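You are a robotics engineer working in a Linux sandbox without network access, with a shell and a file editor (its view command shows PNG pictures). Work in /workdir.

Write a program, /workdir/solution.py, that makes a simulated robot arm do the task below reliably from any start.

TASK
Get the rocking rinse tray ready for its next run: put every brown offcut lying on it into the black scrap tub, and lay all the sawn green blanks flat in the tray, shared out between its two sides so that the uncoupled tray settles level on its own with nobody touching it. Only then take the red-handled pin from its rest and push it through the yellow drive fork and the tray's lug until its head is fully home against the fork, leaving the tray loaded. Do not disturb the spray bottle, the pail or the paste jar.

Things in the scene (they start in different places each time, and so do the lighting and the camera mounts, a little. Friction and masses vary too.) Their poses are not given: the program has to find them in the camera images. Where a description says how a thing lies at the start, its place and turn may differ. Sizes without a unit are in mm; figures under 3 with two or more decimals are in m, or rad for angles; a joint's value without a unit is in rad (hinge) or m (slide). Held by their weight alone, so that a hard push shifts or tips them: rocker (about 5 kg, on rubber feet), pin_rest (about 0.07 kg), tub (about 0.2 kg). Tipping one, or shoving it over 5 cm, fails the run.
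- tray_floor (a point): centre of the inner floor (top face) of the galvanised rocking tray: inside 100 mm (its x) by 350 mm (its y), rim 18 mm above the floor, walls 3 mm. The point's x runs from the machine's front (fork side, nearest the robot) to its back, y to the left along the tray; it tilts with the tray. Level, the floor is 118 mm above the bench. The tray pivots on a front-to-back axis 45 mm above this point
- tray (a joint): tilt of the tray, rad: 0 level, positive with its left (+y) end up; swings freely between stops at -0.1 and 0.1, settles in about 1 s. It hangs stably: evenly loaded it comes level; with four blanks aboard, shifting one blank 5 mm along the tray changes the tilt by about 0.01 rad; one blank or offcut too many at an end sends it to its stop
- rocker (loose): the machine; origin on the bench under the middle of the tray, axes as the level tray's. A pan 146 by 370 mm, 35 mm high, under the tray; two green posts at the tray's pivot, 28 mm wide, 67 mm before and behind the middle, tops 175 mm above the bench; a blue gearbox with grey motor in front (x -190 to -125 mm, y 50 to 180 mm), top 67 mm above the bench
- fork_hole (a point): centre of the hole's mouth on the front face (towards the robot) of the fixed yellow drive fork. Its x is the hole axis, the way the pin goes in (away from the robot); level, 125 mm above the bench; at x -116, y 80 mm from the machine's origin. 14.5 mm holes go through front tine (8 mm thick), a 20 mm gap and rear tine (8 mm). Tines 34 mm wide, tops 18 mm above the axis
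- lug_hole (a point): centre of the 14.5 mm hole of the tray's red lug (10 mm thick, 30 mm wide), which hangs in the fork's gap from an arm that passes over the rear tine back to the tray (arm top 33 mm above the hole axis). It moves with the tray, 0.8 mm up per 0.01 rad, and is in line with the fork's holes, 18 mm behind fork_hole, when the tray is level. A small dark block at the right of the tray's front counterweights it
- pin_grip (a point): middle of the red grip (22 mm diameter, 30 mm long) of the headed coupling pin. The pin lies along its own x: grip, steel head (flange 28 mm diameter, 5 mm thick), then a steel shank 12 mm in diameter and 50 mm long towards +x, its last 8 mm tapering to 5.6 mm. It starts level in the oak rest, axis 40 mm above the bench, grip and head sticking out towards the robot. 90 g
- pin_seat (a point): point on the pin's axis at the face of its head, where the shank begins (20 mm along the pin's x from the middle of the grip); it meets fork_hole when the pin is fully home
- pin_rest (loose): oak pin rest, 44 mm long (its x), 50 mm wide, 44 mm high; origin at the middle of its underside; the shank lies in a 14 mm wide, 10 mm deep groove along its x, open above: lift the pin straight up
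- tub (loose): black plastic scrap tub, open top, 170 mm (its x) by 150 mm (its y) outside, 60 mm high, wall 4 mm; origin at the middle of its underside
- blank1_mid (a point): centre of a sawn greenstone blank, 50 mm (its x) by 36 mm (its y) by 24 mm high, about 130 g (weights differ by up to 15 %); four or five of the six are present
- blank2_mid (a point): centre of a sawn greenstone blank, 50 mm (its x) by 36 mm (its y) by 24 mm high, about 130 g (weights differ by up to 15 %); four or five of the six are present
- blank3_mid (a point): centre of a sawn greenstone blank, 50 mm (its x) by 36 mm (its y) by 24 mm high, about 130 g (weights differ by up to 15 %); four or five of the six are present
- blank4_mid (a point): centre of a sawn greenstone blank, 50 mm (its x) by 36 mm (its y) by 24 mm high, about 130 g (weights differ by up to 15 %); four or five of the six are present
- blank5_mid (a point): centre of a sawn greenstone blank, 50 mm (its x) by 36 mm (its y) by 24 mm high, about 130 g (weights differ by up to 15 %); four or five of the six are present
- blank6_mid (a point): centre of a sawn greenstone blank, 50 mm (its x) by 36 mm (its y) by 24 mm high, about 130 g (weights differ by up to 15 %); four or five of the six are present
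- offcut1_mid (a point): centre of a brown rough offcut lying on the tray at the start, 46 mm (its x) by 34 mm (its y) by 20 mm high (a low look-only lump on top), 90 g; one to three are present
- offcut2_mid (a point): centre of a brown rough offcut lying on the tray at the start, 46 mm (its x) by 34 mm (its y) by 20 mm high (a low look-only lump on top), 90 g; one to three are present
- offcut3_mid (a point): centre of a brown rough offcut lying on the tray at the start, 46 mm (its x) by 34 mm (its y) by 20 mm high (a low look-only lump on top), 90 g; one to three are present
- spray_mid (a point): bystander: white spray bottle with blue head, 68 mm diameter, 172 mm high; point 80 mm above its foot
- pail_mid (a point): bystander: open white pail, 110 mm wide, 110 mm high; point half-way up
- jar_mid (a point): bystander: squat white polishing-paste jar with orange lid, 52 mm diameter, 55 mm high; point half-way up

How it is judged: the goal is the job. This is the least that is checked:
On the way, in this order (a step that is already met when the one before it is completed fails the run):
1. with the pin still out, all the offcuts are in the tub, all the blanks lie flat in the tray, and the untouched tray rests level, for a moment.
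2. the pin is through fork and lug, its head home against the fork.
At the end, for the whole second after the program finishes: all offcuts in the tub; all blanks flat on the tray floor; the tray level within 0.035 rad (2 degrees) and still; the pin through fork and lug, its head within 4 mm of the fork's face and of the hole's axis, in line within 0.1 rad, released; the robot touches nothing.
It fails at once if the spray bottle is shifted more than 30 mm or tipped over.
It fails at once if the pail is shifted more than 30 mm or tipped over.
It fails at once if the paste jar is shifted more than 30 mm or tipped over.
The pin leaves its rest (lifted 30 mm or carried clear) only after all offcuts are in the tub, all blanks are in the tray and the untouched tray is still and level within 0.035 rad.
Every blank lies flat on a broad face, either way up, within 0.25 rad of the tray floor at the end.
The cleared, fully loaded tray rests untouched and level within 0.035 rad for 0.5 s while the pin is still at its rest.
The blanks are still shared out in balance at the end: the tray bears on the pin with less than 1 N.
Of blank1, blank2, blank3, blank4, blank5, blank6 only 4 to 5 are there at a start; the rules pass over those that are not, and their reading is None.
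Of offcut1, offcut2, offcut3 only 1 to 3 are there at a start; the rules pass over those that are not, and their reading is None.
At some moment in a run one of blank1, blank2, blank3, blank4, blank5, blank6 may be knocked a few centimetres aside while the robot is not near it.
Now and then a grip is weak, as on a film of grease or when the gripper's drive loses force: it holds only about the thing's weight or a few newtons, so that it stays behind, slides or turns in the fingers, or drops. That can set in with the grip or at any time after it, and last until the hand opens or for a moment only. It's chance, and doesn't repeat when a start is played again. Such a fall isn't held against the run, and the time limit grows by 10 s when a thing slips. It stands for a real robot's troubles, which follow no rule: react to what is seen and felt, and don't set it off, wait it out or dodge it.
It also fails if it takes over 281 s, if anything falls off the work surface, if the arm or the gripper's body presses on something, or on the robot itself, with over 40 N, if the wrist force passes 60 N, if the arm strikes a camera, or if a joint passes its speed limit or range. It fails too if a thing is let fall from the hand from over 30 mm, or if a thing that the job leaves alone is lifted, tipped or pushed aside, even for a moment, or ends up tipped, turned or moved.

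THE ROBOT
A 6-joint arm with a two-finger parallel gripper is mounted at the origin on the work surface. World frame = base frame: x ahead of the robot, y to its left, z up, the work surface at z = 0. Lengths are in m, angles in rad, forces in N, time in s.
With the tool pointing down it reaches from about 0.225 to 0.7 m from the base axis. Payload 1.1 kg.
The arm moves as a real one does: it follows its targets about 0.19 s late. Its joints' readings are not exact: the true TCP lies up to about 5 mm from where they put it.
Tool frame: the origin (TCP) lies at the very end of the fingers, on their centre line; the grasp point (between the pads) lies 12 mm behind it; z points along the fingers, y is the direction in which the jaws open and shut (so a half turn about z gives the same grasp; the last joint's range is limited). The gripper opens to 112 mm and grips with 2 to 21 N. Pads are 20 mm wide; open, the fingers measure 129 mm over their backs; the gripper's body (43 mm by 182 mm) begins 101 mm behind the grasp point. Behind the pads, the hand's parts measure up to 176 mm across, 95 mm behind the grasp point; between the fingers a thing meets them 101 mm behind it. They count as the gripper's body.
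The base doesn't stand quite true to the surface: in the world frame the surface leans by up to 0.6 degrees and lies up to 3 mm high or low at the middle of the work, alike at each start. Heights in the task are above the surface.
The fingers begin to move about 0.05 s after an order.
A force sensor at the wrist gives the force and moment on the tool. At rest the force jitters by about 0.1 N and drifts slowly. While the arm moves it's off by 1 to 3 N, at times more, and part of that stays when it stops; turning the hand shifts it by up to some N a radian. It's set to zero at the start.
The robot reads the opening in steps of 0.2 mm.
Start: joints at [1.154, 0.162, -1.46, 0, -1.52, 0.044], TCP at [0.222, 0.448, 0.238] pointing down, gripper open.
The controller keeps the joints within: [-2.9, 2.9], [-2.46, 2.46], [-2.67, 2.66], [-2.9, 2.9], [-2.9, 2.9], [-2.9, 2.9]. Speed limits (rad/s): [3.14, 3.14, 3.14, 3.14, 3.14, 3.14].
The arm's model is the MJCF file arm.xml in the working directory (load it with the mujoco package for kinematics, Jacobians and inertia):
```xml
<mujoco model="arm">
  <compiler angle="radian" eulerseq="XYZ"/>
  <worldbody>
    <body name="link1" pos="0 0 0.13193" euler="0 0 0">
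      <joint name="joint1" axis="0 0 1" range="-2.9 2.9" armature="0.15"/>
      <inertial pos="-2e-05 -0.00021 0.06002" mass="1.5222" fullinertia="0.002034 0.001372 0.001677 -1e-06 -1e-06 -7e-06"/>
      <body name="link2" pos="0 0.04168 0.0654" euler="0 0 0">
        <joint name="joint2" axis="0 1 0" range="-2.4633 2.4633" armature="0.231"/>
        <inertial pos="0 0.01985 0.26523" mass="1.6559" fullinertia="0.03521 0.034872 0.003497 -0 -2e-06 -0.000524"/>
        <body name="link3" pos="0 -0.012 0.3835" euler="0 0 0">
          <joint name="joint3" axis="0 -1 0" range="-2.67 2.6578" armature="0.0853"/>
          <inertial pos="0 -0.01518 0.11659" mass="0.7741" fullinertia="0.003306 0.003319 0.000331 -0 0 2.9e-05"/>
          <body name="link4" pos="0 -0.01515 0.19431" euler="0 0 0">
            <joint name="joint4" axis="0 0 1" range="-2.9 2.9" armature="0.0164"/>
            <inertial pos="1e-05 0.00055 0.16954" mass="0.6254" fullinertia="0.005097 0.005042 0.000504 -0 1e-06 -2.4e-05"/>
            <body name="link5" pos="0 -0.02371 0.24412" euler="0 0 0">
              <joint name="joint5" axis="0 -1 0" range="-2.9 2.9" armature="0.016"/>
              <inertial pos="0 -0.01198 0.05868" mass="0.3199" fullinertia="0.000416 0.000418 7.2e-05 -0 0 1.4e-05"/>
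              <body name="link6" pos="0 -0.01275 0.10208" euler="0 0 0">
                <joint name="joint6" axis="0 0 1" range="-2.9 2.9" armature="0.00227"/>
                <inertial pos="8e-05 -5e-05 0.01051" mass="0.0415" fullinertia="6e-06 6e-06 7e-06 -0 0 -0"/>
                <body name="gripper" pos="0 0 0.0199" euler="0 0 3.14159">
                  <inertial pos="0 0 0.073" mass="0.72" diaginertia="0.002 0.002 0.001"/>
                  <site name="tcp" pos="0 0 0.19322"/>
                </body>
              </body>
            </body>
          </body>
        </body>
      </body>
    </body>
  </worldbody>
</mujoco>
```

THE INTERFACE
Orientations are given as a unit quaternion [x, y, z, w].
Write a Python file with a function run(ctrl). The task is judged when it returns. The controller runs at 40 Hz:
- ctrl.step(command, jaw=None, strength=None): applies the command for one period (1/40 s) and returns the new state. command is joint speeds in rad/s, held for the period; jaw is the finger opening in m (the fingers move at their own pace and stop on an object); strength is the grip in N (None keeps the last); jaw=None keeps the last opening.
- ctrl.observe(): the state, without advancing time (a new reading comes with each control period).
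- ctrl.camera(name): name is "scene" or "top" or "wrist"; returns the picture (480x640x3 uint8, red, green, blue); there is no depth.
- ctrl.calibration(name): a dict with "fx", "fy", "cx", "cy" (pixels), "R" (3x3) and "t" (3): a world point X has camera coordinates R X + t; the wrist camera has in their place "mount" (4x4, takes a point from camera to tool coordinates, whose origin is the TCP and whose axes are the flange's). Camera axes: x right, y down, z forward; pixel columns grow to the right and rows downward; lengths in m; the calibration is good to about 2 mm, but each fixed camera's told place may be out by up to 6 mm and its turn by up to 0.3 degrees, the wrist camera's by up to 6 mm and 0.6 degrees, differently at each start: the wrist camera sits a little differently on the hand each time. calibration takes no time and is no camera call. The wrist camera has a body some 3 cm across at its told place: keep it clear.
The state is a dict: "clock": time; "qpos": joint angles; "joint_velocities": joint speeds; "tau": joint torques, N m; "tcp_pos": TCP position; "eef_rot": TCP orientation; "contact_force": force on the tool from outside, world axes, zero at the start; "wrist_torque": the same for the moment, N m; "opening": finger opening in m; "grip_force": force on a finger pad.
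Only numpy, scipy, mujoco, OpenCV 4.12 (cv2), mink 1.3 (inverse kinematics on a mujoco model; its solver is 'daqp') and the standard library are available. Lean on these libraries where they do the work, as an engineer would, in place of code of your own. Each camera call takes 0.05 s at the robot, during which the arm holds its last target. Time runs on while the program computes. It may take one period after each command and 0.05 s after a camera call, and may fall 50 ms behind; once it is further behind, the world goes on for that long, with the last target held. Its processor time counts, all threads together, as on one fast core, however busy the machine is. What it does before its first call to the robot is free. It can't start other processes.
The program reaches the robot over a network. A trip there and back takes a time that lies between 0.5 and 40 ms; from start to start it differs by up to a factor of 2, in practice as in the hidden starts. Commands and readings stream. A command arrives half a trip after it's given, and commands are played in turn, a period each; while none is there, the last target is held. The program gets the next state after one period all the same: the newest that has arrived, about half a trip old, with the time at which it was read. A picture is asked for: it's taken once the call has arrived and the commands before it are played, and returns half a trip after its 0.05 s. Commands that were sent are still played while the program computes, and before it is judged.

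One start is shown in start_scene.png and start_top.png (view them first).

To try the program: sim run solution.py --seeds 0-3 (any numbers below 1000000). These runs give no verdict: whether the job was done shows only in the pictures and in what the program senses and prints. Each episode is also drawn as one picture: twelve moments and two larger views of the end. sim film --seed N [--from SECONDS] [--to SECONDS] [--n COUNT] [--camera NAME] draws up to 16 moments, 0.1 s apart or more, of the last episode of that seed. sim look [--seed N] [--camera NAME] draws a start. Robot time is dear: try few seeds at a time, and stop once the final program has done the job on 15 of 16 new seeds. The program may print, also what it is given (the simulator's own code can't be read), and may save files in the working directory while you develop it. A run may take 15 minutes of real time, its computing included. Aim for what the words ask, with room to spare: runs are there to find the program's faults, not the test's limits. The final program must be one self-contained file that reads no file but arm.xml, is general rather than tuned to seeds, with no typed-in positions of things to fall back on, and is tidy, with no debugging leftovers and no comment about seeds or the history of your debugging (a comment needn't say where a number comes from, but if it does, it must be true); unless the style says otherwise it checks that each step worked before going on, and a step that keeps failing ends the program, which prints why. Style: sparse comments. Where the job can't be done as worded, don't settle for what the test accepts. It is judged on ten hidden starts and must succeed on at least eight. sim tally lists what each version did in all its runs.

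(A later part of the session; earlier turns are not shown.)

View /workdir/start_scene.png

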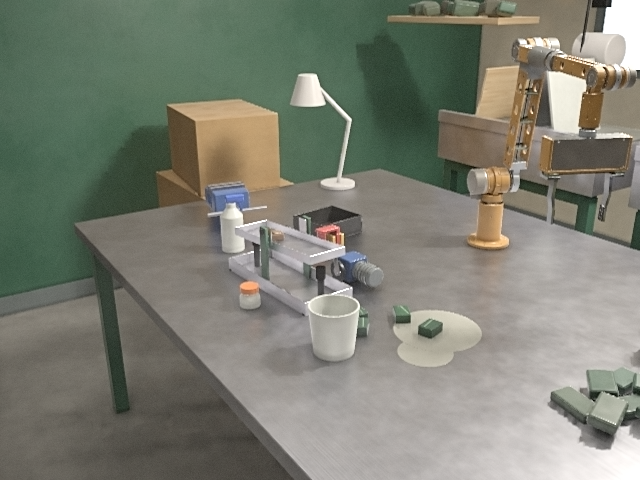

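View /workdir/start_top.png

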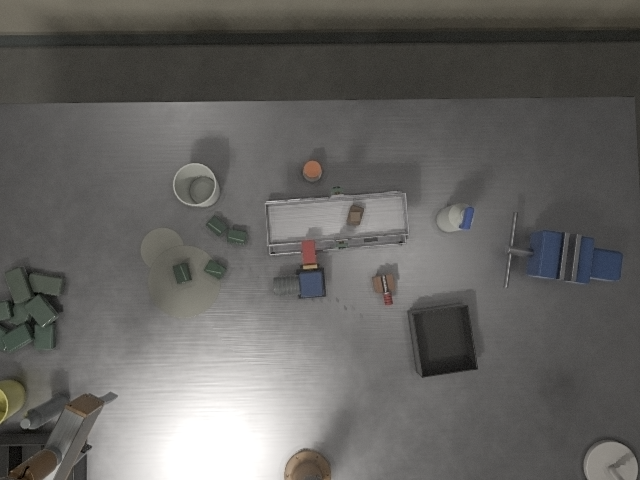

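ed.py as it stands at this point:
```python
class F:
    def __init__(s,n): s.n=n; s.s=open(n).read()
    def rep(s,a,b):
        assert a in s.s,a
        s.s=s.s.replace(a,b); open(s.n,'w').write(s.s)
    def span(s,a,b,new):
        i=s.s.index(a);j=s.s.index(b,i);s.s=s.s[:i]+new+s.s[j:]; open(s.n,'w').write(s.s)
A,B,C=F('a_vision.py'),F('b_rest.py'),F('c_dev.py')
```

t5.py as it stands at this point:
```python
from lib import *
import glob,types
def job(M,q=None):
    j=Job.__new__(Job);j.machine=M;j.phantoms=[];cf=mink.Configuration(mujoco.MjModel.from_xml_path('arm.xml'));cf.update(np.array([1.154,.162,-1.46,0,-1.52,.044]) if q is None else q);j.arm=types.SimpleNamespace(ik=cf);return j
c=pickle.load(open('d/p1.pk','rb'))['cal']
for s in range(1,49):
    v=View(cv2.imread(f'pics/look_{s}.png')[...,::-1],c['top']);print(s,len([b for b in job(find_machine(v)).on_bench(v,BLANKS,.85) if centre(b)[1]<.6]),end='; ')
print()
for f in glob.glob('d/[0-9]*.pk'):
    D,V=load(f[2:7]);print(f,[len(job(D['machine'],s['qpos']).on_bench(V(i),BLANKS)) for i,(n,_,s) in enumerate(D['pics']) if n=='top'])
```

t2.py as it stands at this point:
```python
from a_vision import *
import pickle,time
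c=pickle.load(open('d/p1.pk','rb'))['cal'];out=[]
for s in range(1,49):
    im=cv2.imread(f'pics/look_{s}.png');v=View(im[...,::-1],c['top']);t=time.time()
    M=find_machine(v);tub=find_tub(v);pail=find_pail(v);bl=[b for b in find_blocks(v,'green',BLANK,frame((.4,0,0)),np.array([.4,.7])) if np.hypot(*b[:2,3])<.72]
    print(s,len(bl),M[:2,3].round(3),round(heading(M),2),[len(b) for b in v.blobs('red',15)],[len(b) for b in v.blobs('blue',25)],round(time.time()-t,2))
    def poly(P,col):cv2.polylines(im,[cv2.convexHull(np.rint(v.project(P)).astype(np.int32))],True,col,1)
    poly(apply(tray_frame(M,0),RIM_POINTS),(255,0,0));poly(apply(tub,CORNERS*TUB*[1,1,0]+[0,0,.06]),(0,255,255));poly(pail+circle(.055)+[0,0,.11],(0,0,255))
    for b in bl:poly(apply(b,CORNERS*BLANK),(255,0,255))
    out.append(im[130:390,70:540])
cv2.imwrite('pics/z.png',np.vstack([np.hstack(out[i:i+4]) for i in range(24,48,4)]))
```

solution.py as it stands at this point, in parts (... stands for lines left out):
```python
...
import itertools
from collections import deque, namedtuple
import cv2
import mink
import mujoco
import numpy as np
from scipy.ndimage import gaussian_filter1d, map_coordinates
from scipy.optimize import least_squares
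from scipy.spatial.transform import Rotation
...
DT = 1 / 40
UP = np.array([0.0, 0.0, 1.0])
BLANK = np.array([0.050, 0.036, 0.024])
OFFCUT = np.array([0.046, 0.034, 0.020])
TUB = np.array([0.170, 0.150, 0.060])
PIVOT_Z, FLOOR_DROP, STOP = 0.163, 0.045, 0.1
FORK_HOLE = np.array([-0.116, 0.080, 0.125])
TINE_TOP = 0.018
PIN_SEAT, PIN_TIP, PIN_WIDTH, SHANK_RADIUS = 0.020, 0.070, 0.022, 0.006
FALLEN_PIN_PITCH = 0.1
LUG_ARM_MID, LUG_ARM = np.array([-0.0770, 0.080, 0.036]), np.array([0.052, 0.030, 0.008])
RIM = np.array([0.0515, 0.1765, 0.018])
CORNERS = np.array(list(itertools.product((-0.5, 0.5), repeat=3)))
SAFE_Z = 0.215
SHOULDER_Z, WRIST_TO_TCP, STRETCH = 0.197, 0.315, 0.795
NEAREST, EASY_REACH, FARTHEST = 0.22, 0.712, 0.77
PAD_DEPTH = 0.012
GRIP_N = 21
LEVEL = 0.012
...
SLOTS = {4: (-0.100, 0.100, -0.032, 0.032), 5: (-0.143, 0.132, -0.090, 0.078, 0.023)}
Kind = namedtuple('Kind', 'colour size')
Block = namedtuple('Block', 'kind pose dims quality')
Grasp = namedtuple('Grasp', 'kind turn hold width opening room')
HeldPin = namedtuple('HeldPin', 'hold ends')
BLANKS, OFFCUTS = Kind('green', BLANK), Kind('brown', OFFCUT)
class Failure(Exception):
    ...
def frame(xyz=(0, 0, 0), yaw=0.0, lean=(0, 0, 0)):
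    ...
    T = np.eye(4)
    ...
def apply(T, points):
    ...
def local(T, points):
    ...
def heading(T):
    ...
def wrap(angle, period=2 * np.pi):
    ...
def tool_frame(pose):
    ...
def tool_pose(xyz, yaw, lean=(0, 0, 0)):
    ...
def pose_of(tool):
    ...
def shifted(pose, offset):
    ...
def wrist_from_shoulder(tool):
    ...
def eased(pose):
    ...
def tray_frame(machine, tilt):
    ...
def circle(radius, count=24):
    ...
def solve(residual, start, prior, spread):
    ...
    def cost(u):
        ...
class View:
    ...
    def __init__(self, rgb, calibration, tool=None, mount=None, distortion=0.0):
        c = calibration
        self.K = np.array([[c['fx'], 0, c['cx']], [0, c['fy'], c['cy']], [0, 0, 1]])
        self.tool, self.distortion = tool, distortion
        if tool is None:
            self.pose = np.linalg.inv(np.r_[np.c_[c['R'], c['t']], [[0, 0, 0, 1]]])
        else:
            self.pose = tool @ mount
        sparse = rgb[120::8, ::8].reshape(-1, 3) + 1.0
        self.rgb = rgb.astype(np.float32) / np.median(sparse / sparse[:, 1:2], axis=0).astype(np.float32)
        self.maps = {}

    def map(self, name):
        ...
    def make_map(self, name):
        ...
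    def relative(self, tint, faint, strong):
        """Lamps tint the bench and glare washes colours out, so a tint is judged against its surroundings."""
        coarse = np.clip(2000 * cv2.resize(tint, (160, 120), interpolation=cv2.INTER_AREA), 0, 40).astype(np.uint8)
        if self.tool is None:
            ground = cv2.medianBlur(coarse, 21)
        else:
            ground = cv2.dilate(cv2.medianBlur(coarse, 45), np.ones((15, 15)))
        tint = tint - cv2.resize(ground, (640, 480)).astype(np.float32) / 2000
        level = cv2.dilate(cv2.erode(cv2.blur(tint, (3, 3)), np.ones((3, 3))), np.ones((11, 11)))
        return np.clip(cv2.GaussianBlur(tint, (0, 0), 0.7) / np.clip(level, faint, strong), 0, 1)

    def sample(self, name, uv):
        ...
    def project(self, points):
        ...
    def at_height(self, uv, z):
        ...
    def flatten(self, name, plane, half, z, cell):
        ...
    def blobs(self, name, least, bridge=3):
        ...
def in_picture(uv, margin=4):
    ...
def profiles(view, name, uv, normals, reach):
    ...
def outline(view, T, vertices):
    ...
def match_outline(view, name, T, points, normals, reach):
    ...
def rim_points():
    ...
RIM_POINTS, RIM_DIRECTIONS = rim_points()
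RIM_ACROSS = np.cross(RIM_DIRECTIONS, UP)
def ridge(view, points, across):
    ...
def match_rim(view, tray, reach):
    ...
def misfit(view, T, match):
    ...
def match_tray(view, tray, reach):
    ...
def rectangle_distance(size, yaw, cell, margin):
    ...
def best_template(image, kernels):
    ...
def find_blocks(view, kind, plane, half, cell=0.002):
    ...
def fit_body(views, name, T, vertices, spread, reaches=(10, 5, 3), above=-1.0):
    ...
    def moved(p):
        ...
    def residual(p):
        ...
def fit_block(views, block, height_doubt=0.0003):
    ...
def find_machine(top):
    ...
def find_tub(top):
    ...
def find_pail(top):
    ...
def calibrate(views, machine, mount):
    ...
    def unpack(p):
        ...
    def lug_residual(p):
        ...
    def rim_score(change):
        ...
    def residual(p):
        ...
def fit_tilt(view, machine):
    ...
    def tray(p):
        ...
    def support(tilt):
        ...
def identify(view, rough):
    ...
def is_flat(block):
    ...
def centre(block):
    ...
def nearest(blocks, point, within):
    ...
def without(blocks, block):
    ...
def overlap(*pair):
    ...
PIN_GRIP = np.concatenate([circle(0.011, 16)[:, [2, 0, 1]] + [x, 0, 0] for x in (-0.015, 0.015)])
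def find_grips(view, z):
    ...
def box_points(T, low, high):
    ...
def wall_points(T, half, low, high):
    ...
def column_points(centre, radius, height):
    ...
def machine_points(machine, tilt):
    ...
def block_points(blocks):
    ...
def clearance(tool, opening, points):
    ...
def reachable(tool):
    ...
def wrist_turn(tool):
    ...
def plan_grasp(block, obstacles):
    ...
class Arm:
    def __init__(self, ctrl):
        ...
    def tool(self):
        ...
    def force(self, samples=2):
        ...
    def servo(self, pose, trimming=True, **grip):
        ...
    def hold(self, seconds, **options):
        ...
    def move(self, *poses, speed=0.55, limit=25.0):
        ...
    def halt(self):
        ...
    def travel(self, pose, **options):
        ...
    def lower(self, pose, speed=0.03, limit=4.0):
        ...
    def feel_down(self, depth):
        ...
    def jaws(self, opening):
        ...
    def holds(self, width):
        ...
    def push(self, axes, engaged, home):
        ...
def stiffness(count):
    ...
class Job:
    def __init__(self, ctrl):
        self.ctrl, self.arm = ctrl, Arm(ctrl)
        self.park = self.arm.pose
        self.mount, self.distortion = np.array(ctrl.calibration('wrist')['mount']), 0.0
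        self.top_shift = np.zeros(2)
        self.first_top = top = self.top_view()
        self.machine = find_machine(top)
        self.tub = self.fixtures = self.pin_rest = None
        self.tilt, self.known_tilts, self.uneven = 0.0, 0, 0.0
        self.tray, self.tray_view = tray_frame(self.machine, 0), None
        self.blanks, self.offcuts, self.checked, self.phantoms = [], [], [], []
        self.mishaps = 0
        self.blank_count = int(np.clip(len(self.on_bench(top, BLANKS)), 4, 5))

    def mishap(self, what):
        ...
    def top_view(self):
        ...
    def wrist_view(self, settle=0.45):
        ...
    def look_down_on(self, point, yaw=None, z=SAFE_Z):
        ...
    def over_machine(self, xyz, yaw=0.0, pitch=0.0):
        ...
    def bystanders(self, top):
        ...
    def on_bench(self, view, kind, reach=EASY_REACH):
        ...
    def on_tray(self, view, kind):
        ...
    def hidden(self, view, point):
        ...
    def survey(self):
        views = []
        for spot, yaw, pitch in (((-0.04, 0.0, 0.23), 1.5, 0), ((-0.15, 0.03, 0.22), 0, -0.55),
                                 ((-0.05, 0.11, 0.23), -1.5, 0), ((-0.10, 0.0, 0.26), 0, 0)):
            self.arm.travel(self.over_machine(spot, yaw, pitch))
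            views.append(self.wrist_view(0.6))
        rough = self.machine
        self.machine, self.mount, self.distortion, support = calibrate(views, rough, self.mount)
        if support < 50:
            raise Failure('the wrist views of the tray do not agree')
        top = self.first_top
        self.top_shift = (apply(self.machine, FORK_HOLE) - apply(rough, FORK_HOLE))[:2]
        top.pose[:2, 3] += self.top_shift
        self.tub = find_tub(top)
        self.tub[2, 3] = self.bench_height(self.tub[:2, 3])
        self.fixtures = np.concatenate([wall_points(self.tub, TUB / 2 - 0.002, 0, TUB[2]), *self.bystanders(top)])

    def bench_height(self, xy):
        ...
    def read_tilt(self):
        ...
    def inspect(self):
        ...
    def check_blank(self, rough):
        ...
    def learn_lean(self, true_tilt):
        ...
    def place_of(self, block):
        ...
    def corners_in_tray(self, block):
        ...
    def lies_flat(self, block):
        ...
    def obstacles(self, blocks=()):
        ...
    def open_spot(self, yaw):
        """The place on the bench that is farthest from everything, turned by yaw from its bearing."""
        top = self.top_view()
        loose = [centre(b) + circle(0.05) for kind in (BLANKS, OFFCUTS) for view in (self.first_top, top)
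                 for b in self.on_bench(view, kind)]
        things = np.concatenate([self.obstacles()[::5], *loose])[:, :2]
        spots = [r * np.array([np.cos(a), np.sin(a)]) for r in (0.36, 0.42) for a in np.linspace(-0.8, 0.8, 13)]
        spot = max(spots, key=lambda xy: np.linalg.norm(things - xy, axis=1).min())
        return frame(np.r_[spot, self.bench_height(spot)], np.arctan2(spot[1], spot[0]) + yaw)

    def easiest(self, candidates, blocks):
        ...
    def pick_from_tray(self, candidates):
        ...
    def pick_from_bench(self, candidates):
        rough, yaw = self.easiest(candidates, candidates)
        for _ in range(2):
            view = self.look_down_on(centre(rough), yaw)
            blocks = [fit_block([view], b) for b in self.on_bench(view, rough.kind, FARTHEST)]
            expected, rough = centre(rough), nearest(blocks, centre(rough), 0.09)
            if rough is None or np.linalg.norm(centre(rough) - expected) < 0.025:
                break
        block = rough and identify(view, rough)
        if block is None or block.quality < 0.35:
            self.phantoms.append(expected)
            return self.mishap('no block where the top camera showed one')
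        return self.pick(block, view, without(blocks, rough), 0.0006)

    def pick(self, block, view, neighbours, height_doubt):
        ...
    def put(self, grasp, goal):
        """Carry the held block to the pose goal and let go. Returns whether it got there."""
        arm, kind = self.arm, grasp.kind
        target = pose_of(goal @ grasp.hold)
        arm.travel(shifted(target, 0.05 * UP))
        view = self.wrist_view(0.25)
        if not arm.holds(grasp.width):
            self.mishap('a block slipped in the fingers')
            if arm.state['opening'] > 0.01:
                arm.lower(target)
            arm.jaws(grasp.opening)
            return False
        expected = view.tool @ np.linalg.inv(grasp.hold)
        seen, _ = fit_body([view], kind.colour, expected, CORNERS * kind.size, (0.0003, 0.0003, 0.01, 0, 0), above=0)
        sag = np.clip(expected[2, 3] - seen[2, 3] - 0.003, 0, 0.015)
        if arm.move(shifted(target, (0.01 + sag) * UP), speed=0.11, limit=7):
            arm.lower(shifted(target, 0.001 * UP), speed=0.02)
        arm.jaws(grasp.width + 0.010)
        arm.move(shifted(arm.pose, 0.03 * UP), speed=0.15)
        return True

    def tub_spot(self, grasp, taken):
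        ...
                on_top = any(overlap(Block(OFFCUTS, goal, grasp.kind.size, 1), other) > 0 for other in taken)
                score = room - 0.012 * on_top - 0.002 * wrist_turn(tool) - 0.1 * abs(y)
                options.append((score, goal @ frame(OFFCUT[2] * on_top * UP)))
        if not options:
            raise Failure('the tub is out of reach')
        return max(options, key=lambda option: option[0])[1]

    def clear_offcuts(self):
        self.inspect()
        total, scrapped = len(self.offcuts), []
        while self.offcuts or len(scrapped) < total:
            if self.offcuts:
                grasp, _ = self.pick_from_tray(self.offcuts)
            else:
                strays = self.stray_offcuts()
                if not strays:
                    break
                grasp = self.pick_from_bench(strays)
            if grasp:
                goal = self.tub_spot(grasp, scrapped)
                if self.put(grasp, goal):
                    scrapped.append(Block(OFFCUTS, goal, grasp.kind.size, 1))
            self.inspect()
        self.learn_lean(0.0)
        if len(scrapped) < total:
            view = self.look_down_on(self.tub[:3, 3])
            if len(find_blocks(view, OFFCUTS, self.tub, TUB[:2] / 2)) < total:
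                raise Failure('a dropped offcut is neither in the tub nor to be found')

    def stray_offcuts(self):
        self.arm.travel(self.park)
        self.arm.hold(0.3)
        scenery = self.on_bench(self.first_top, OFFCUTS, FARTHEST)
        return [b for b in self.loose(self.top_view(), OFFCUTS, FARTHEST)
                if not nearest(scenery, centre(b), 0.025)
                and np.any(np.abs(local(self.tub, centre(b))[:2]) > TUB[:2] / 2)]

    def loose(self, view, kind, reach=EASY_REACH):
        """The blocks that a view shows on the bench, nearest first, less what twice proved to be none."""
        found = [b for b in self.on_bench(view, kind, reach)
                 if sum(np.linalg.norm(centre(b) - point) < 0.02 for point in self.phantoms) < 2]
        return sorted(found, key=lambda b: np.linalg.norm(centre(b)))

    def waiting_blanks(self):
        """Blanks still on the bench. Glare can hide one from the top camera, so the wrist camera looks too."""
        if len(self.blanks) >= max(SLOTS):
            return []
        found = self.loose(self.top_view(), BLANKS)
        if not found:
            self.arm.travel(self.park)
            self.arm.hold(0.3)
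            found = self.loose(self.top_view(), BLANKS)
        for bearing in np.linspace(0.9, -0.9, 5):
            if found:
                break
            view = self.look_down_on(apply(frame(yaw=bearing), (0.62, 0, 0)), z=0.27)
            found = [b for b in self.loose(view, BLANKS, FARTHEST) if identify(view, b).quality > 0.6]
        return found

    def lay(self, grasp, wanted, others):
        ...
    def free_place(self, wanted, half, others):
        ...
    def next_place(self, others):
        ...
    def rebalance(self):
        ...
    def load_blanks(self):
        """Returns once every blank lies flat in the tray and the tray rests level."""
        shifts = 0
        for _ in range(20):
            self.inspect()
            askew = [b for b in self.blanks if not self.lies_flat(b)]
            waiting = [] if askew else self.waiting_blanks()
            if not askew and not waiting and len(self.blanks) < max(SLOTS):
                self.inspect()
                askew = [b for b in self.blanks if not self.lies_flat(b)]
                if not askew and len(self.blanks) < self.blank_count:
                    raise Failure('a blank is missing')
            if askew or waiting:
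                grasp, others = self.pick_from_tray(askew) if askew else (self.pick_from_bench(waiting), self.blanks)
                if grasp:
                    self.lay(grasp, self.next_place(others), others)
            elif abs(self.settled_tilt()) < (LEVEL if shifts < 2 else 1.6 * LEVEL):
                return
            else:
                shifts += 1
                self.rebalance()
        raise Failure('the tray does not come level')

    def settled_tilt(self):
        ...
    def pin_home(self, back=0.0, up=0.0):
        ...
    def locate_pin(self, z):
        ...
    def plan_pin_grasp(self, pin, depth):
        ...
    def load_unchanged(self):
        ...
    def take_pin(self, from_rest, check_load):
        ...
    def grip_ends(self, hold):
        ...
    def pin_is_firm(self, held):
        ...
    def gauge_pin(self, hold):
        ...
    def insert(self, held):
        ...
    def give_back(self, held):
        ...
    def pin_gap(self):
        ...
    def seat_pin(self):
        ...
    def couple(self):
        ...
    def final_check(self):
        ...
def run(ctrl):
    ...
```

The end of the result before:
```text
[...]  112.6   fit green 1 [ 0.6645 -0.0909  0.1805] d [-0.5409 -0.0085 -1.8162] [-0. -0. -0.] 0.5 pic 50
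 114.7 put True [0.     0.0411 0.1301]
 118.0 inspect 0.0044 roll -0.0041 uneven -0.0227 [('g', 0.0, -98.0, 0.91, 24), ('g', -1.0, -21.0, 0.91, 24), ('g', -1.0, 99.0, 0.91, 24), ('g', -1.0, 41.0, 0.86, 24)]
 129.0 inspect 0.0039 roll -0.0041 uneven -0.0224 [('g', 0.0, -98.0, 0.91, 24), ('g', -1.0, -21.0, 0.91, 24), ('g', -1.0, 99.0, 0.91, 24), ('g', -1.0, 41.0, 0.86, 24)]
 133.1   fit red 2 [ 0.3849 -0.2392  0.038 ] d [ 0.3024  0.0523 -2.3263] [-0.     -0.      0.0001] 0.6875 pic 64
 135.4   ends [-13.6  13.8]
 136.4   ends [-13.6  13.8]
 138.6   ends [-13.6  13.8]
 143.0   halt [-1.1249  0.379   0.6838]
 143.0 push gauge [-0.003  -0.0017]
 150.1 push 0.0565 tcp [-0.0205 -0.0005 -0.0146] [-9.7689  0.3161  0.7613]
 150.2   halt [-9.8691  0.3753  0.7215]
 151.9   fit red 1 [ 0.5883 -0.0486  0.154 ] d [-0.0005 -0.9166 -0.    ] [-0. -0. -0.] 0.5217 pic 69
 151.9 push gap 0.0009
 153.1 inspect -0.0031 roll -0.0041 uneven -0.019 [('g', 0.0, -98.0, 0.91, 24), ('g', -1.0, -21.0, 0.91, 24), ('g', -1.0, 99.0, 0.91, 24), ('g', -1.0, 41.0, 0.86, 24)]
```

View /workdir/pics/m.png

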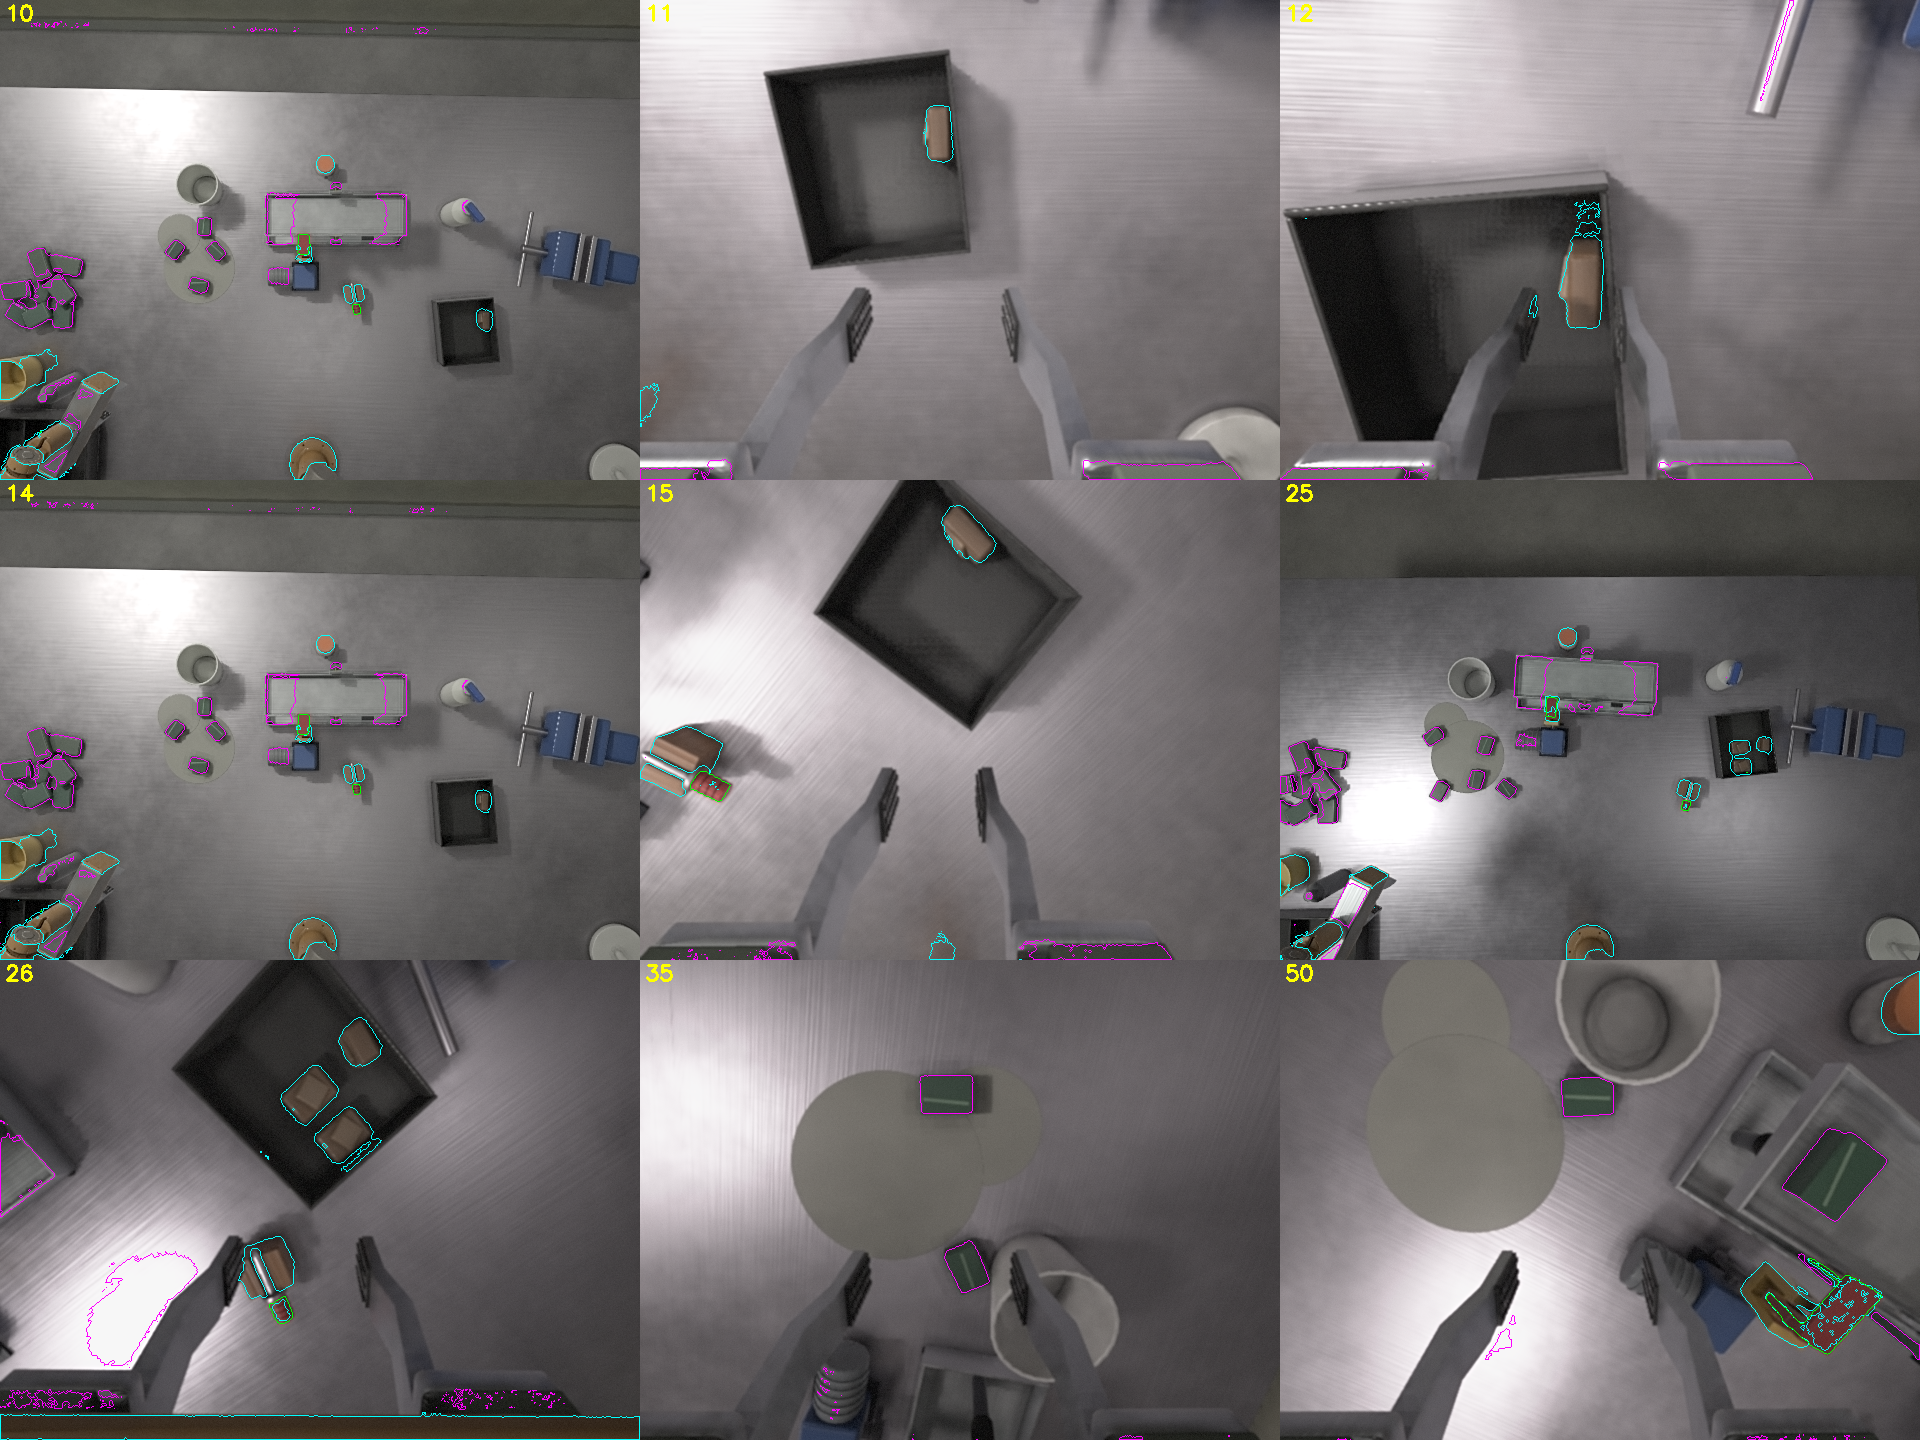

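```bash
cd /workdir; python3 - <<'E'
exec(open('t5.py').read().split('for s in')[0])
for s in range(1,49,2):
    im=cv2.imread(f'pics/look_{s}.png')[...,::-1];v=View(im,c['top']);M=find_machine(v);f=cv2.blur(im.astype(float),(3,3))
    def t(P):
        u=np.rint(v.project(P)).astype(int);x=f[u[:,1],u[:,0]];return np.median((x[:,1:2]-x[:,[0,2]])/(x[:,1:2]+x[:,[0,2]]+12),0)
    R=np.random.rand(200,3)-.5
    print(s,*[(t(P)*1e3).round().astype(int) for P in (R*[.2,1,0]+[.25,0,0],apply(M,R*[.08,.3,0]+[0,0,.118]),apply(M,R*[.03,.04,0]+[-.157,.145,.05]))],[tuple((t(apply(b.pose,R*[.03,.02,0]+[0,0,.012]))*1e3).round().astype(int).tolist()) for b in job(M).on_bench(v,BLANKS)])
E
```

```text
1 [ 9 10] [11 22] [10  1] [(82, 68), (89, 66), (95, 81), (79, 68), (98, 82)]
3 [-10   2] [ 4 11] [6 9] [(77, 61), (101, 83)]
5 [-7 -9] [14 11] [ 8 -5] [(68, 53), (68, 58), (51, 43), (41, 39), (10, 4)]
7 [ 3 10] [3 3] [9 4] [(78, 56), (77, 58), (89, 69), (91, 63)]
9 [ 5 14] [-11  18] [4 4] [(55, 59), (80, 79), (66, 65), (35, 44), (39, 48)]
11 [ 1 14] [ 1 20] [22 13] [(100, 85), (90, 73), (91, 77), (75, 59), (92, 75)]
13 [16 17] [12 11] [19  9] [(48, 42), (55, 45), (37, 37), (34, 35), (27, 27)]
15 [ 0 10] [-9 10] [17 11] [(59, 54), (70, 59), (78, 67), (84, 73), (64, 50)]
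17 [2 0] [13  4] [21  4] [(62, 52), (32, 27), (32, 28)]
19 [ 4 14] [3 2] [17 14] [(67, 49), (69, 55), (82, 70), (67, 56), (88, 74), (21, 17)]
21 [0 7] [-7 12] [5 4] [(53, 50), (61, 56), (59, 52), (60, 50)]
23 [-5 -6] [-1  4] [11  1] [(89, 66), (85, 70), (59, 46), (69, 56), (71, 64)]
25 [-7 -7] [2 6] [ 6 -4] [(55, 42), (71, 58), (61, 46), (61, 42)]
27 [9 6] [-3  0] [ 2 -1] [(68, 49), (75, 64), (61, 50), (93, 72)]
29 [7 1] [-5 10] [ 8 12] [(75, 64), (88, 74), (66, 60), (73, 55), (103, 83)]
31 [-7 11] [-6  4] [6 8] [(86, 68), (84, 67), (78, 56), (103, 85), (91, 72)]
33 [-1 11] [-9 -3] [12  8] [(67, 52), (90, 71), (65, 54), (101, 80), (63, 54)]
35 [9 7] [ 4 -3] [18  4] [(65, 48), (70, 54), (75, 62), (69, 56), (55, 42)]
37 [4 4] [4 6] [14 14] [(80, 71), (60, 52), (58, 53), (41, 46)]
39 [4 6] [-13  -3] [6 0] [(84, 69), (87, 78), (104, 93), (80, 66), (90, 74)]
41 [-6  9] [-8  7] [12 11] [(65, 55), (73, 67), (96, 85)]
43 [3 0] [0 8] [19 12] [(64, 59), (51, 49), (103, 83)]
45 [-4  3] [ 1 14] [4 9] [(101, 84), (79, 56), (92, 80), (75, 61), (91, 71)]
47 [11 20] [-10   8] [2 2] [(70, 55), (75, 61), (90, 71)]
```

```bash
cd /workdir; python3 - <<'E'
from ed import *
A.span("        sparse = rgb[","        self.maps = {}","        self.rgb = rgb.astype(np.float32)\n")
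A.rep("INTER_AREA), 0, 40)","INTER_AREA), 14, 40)")
A.rep("Lamps tint the bench and glare","Surfaces are slightly tinted and glare")
A.rep("so a tint is judged against its surroundings.","so a tint is judged locally.")
B.rep("key=lambda b: np.linalg.norm(centre(b)))","key=lambda b: (b.quality < 0.6, np.linalg.norm(centre(b))))")
B.rep("on the bench, nearest first,","on the bench, clear and near ones first,")
B.rep("""        top.pose[:2, 3] += self.top_shift
        self.tub = find_tub(top)
""","""        top.pose[:2, 3] += self.top_shift
        self.map_fixtures(top)

    def map_fixtures(self, top):
        self.tub = find_tub(top)
""")
B.rep("""        scenery = self.on_bench(""","""        top = self.top_view()
        self.map_fixtures(top)
        scenery = self.on_bench(""")
B.rep("self.loose(self.top_view(), OFFCUTS","self.loose(top, OFFCUTS")
B.span("    def clear_offcuts","        self.learn_lean(0.0)",'''    def clear_offcuts(self):
        self.inspect()
        total, scrapped = len(self.offcuts), []
        while True:
            strays = self.stray_offcuts() if len(self.offcuts) + len(scrapped) < total else []
            if not strays and not self.offcuts:
                break
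            grasp = self.pick_from_bench(strays) if strays else self.pick_from_tray(self.offcuts)[0]
            if grasp:
                goal = self.tub_spot(grasp, scrapped)
                if self.put(grasp, goal):
                    scrapped.append(Block(OFFCUTS, goal, grasp.kind.size, 1))
            self.inspect()
''')
B.span("        shifts = 0\n","            if askew or waiting:",'''        shifts, lifted, bench_clear_at = 0, 0, None
        for _ in range(20):
            self.inspect()
            askew, waiting = [b for b in self.blanks if not self.lies_flat(b)], []
            if not askew and len(self.blanks) < max(SLOTS) and len(self.blanks) != bench_clear_at:
                waiting = self.waiting_blanks()
                if not waiting:
                    self.blank_count = max(min(SLOTS), len(self.blanks), min(self.blank_count, lifted))
                    if len(self.blanks) < self.blank_count:
                        raise Failure('a blank is missing')
                    bench_clear_at = len(self.blanks)
                    continue
            lifted = max(lifted, len(self.blanks))
''')
B.rep("""                    self.lay(grasp, self.next_place(others), others)
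""","""                    lifted = max(lifted, len(others) + 1)
                    self.lay(grasp, self.next_place(others), others)
""")
B.rep("min(self.blank_count, lifted))","self.blank_count * self.dropped_blank)")
B.rep("            lifted = max(lifted, len(self.blanks))\n","");B.rep("                    lifted = max(lifted, len(others) + 1)\n","")
B.rep("shifts, lifted, bench_clear_at = 0, 0, None","shifts, bench_clear_at = 0, None")
B.rep("""                    self.blank_count = max(min(SLOTS), len(self.blanks), self.blank_count * self.dropped_blank)
                    if len(self.blanks) < self.blank_count:
                        raise Failure('a blank is missing')
                    bench_clear_at = len""","""                    if len(self.blanks) < (self.blank_count if self.dropped_blank else min(SLOTS)):
                        raise Failure('a blank is missing')
                    self.blank_count = bench_clear_at = len""")
B.rep("        self.mishaps = 0\n","        self.mishaps, self.dropped_blank = 0, False\n")
B.rep("            self.mishap('a block slipped in the fingers')\n","            self.mishap('a block slipped in the fingers')\n            self.dropped_blank |= kind.colour == BLANKS.colour\n")
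B.rep("        if len(self.blanks) >= max(SLOTS):\n            return []\n","")
E
sh mk; cat >> t5.py <<'E'
    j=job(D['machine']);print('    ',[(*centre(b)[:2].round(2).tolist(),round(b.quality,2)) for b in j.on_bench(V(0),BLANKS)], [len(x)//48 for x in j.bystanders(V(0))])
E
python3 t5.py
```

```text
1 5; 2 5; 3 4; 4 4; 5 5; 6 4; 7 4; 8 4; 9 5; 10 4; 11 5; 12 5; 13 5; 14 5; 15 5; 16 6; 17 4; 18 5; 19 5; 20 4; 21 4; 22 5; 23 5; 24 5; 25 5; 26 4; 27 5; 28 4; 29 5; 30 4; 31 5; 32 3; 33 5; 34 5; 35 5; 36 4; 37 4; 38 4; 39 5; 40 5; 41 5; 42 4; 43 4; 44 4; 45 5; 46 5; 47 4; 48 5; 
d/55180.pk [5, 5, 4, 3, 2, 1, 0, 0]
     [(0.6, 0.2, 0.76), (0.65, 0.26, 0.77), (0.46, 0.32, 0.8), (0.54, 0.37, 0.8), (0.38, 0.39, 0.72)] [15, 23, 23, 23, 8]
d/42895.pk [4, 4, 3, 1, 1, 0, 0, 0]
     [(0.52, 0.21, 0.88), (0.56, 0.29, 0.8), (0.46, 0.3, 0.84), (0.36, 0.43, 0.89)] [15, 23, 23, 23, 8]
d/35851.pk [5, 5, 4, 2, 1, 0, 0, 0, 0, 0, 0]
     [(0.57, -0.15, 0.41), (0.4, 0.34, 0.87), (0.55, 0.34, 0.83), (0.47, 0.39, 0.8), (0.47, 0.49, 0.91)] [15, 23, 23, 23, 8]
d/56539.pk [4, 4, 4, 4, 3, 3, 3, 3, 3, 2, 2, 2]
     [(0.57, 0.28, 0.78), (0.64, 0.31, 0.84), (0.48, 0.32, 0.84), (0.57, 0.39, 0.77)] [15, 23, 23, 23, 8, 8]
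d/51425.pk [4, 4, 4, 3, 1, 1, 1, 1, 0, 1, 0, 0, 0, 0, 0, 0, 0, 0, 0, 1]
     [(0.43, 0.22, 0.81), (0.55, 0.28, 0.89), (0.44, 0.34, 0.84), (0.43, 0.4, 0.71)] [15, 23, 23, 23, 8, 8]
d/35491.pk [4, 4, 3, 2, 1, 0, 0, 0, 0]
     [(0.58, 0.18, 0.84), (0.38, 0.31, 0.81), (0.45, 0.38, 0.72), (0.52, 0.41, 0.79)] [15, 23, 23, 23, 8]
d/44160.pk [4, 4, 3, 1, 1, 0, 0, 0]
     [(0.52, 0.27, 0.81), (0.57, 0.31, 0.75), (0.44, 0.37, 0.78), (0.39, 0.48, 0.85)] [15, 23, 23, 23, 8, 8]
d/89809.pk [5, 5, 4, 3, 2, 1, 0]
     [(0.44, 0.28, 0.86), (0.64, 0.3, 0.89), (0.55, 0.35, 0.81), (0.46, 0.38, 0.79), (0.49, 0.51, 0.9)] [15, 23, 23, 23, 8]
d/66177.pk [5, 5, 4, 0, 2, 0, 1, 0, 0]
     [(0.54, 0.29, 0.65), (0.43, 0.34, 0.72), (0.6, 0.36, 0.65), (0.52, 0.38, 0.8), (0.55, 0.44, 0.78)] [15, 23, 23, 23, 8]
d/51616.pk [5, 5, 5, 4, 3, 2, 1, 0, 0]
     [(0.58, 0.28, 0.83), (0.42, 0.28, 0.83), (0.52, 0.28, 0.82), (0.34, 0.38, 0.78), (0.49, 0.4, 0.78)] [15, 23, 23, 23, 8, 8]
d/06335.pk [4, 4, 3, 1, 2, 2, 2, 1, 1, 1, 1, 1, 1]
     [(0.5, 0.18, 0.73), (0.6, 0.18, 0.79), (0.51, 0.29, 0.75), (0.57, 0.42, 0.72)] [15, 23, 23, 23, 8, 8]
```

```bash
cd /workdir; python3 - <<'E'
from ed import *
B.rep("int(np.clip(len(self.on_bench(top, BLANKS)), 4, 5))\n","""min(SLOTS)
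        self.count_blanks(self.on_bench(top, BLANKS))

    def count_blanks(self, on_bench):
        sure = sum(b.kind is BLANKS and b.quality > 0.55 for b in on_bench)
        self.blank_count = int(np.clip(len(self.blanks) + sure, self.blank_count, max(SLOTS)))
""")
B.rep("            expected, rough = centre(rough)","            self.count_blanks(blocks)\n            expected, rough = centre(rough)")
E
sh mk; rm d/*.log d/[0-9]*.pk; sim run dev.py --seeds 32,6,100,101,102,103
cat > ends.py <<'E'
import cv2,numpy as np,sys,glob,os
o=[]
for s in sys.argv[1:]:
    i=cv2.imread(max(glob.glob(f'pics/film_*_{s}.png'),key=os.path.getmtime))[-450:];i=np.hstack([i[:300,:600],i[100:400,690:1130]]).copy();cv2.putText(i,s,(10,290),0,.8,(0,255,255),2);o.append(i)
o+=[o[0]*0]*(len(o)%2);cv2.imwrite('pics/z.png',np.vstack([np.hstack(o[i:i+2]) for i in range(0,len(o),2)]))
E
python3 ends.py 32 6 100 101 102 103
```

View /workdir/pics/z.png

```text
seed 32: ran (198.64 s, 4.84 s of it while the program computed)
  peaks (forces smoothed over 0.04 s; joint_speed as a share of its limit): {'wrist_N': 9.05, 'joint_speed': 0.77}
  printed:
    30 s: a block did not come up with the fingers
    81 s: a block did not come up with the fingers
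    Done: 4 blanks aboard, tilt +0.001 rad, pin home.
    tag 63641
     196.3 inspect 0.0014 roll 0.0062 uneven 0.0168 [('g', 1.0, -32.0, 0.77, 24), ('g', -0.0, 16.0, 0.73, 24), ('g', -0.0, -97.0, 0.68, 24), ('g', -3.0, 95.0, 0.46, 24)]
    [' 186.8 push gauge [-0.003  -0.0177]', ' 193.4 push 0.0556 tcp [-0.0216 -0.0001 -0.0156] [-9.2969  0.8231  0.5477]', ' 195.2 push gap 0.0001']
seed 6: ran (122.02 s, 3.41 s of it while the program computed)
  peaks (forces smoothed over 0.04 s; joint_speed as a share of its limit): {'wrist_N': 45.33, 'joint_speed': 0.75}
  printed:
    69 s: the fingers met something on the way down
    Done: 4 blanks aboard, tilt +0.000 rad, pin home.
    tag 06335
     120.0 inspect 0.0002 roll -0.0059 uneven -0.0029 [('g', -0.0, 98.0, 0.91, 24), ('g', 0.0, -25.0, 0.89, 24), ('g', 0.0, 28.0, 0.8, 24), ('g', -1.0, -99.0, 0.68, 24)]
    [' 109.9 push gauge [-0.0025  0.    ]', ' 117.0 push 0.0566 tcp [-0.0204  0.     -0.0143] [-8.6226 -0.8544  0.3115]', ' 118.9 push gap 0.0001']
seed 100: ran (60.42 s, 2.59 s of it while the program computed)
  peaks (forces smoothed over 0.04 s; joint_speed as a share of its limit): {'wrist_N': 2.22, 'joint_speed': 0.67}
  printed:
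    23 s: a block is no longer where it was seen
    27 s: a block is no longer where it was seen
    30 s: a block is no longer where it was seen
    34 s: a block is no longer where it was seen
    38 s: a block is no longer where it was seen
    41 s: a block is no longer where it was seen
    45 s: a block is no longer where it was seen
    48 s: a block is no longer where it was seen
    52 s: a block is no longer where it was seen
    55 s: a block is no longer where it was seen
    59 s: a block is no longer where it was seen
    Stopped: too many failed tries; the last: a block is no longer where it was seen.
    tag 17618
      56.4 inspect -0.0692 roll 0.0 uneven 0.0 [('b', 2.0, 43.0, 0.77, 20)]
    []
seed 101: ran (137.37 s, 3.07 s of it while the program computed)
  peaks (forces smoothed over 0.04 s; joint_speed as a share of its limit): {'wrist_N': 8.87, 'joint_speed': 0.7}
  printed:
    Done: 4 blanks aboard, tilt +0.000 rad, pin home.
    tag 21669
     135.3 inspect 0.0002 roll -0.0114 uneven 0.0062 [('g', 0.0, -100.0, 0.91, 24), ('g', -0.0, -29.0, 0.91, 24), ('g', -1.0, 22.0, 0.91, 24), ('g', -0.0, 101.0, 0.89, 24)]
    [' 125.9 push gauge [0.0021 0.    ]', ' 132.3 push 0.0551 tcp [-0.0219 -0.0004 -0.0104] [-8.7402 -0.5791  0.4852]', ' 134.2 push gap 0.0008']
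seed 102: ran (172.32 s, 4.33 s of it while the program computed)
  peaks (forces smoothed over 0.04 s; joint_speed as a share of its limit): {'wrist_N': 9.02, 'joint_speed': 0.71}
  printed:
    92 s: no block where the top camera showed one
    99 s: no block where the top camera showed one
    Done: 4 blanks aboard, tilt -0.006 rad, pin home.
    tag 27885
     170.2 inspect -0.0061 roll -0.0089 uneven 0.0181 [('g', -0.0, 99.0, 0.92, 24), ('g', -0.0, -99.0, 0.91, 24), ('g', -1.0, 23.0, 0.91, 24), ('g', -0.0, -37.0, 0.89, 24)]
    [' 159.9 push gauge [-0.0017  0.    ]', ' 167.2 push 0.0563 tcp [-0.0207 -0.0004 -0.0132] [-9.1372 -0.1751  0.8082]', ' 169.1 push gap 0.0004']
seed 103: ran (118.38 s, 2.92 s of it while the program computed)
  peaks (forces smoothed over 0.04 s; joint_speed as a share of its limit): {'wrist_N': 8.81, 'joint_speed': 0.73}
  printed:
    Done: 5 blanks aboard, tilt -0.007 rad, pin home.
    tag 59431
     116.4 inspect -0.0073 roll -0.0044 uneven -0.001 [('g', -1.0, 73.0, 0.91, 24), ('g', -0.0, 129.0, 0.91, 24), ('g', -1.0, -143.0, 0.88, 24), ('g', -1.0, -87.0, 0.85, 24), ('g', -2.0, 31.0, 0.73, 24)]
    [' 106.7 push gauge [-0.003  -0.0213]', ' 113.4 push 0.0564 tcp [-0.0208  0.0001 -0.0158] [-8.9908 -1.714   0.3815]', ' 115.3 push gap 0.0003']
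seed 6 drawn, picture: /workdir/pics/film_25_6.png
seed 32 drawn, picture: /workdir/pics/film_25_32.png
seed 100 drawn, picture: /workdir/pics/film_25_100.png
seed 101 drawn, picture: /workdir/pics/film_25_101.png
seed 102 drawn, picture: /workdir/pics/film_25_102.png
seed 103 drawn, picture: /workdir/pics/film_25_103.png
6 run
```

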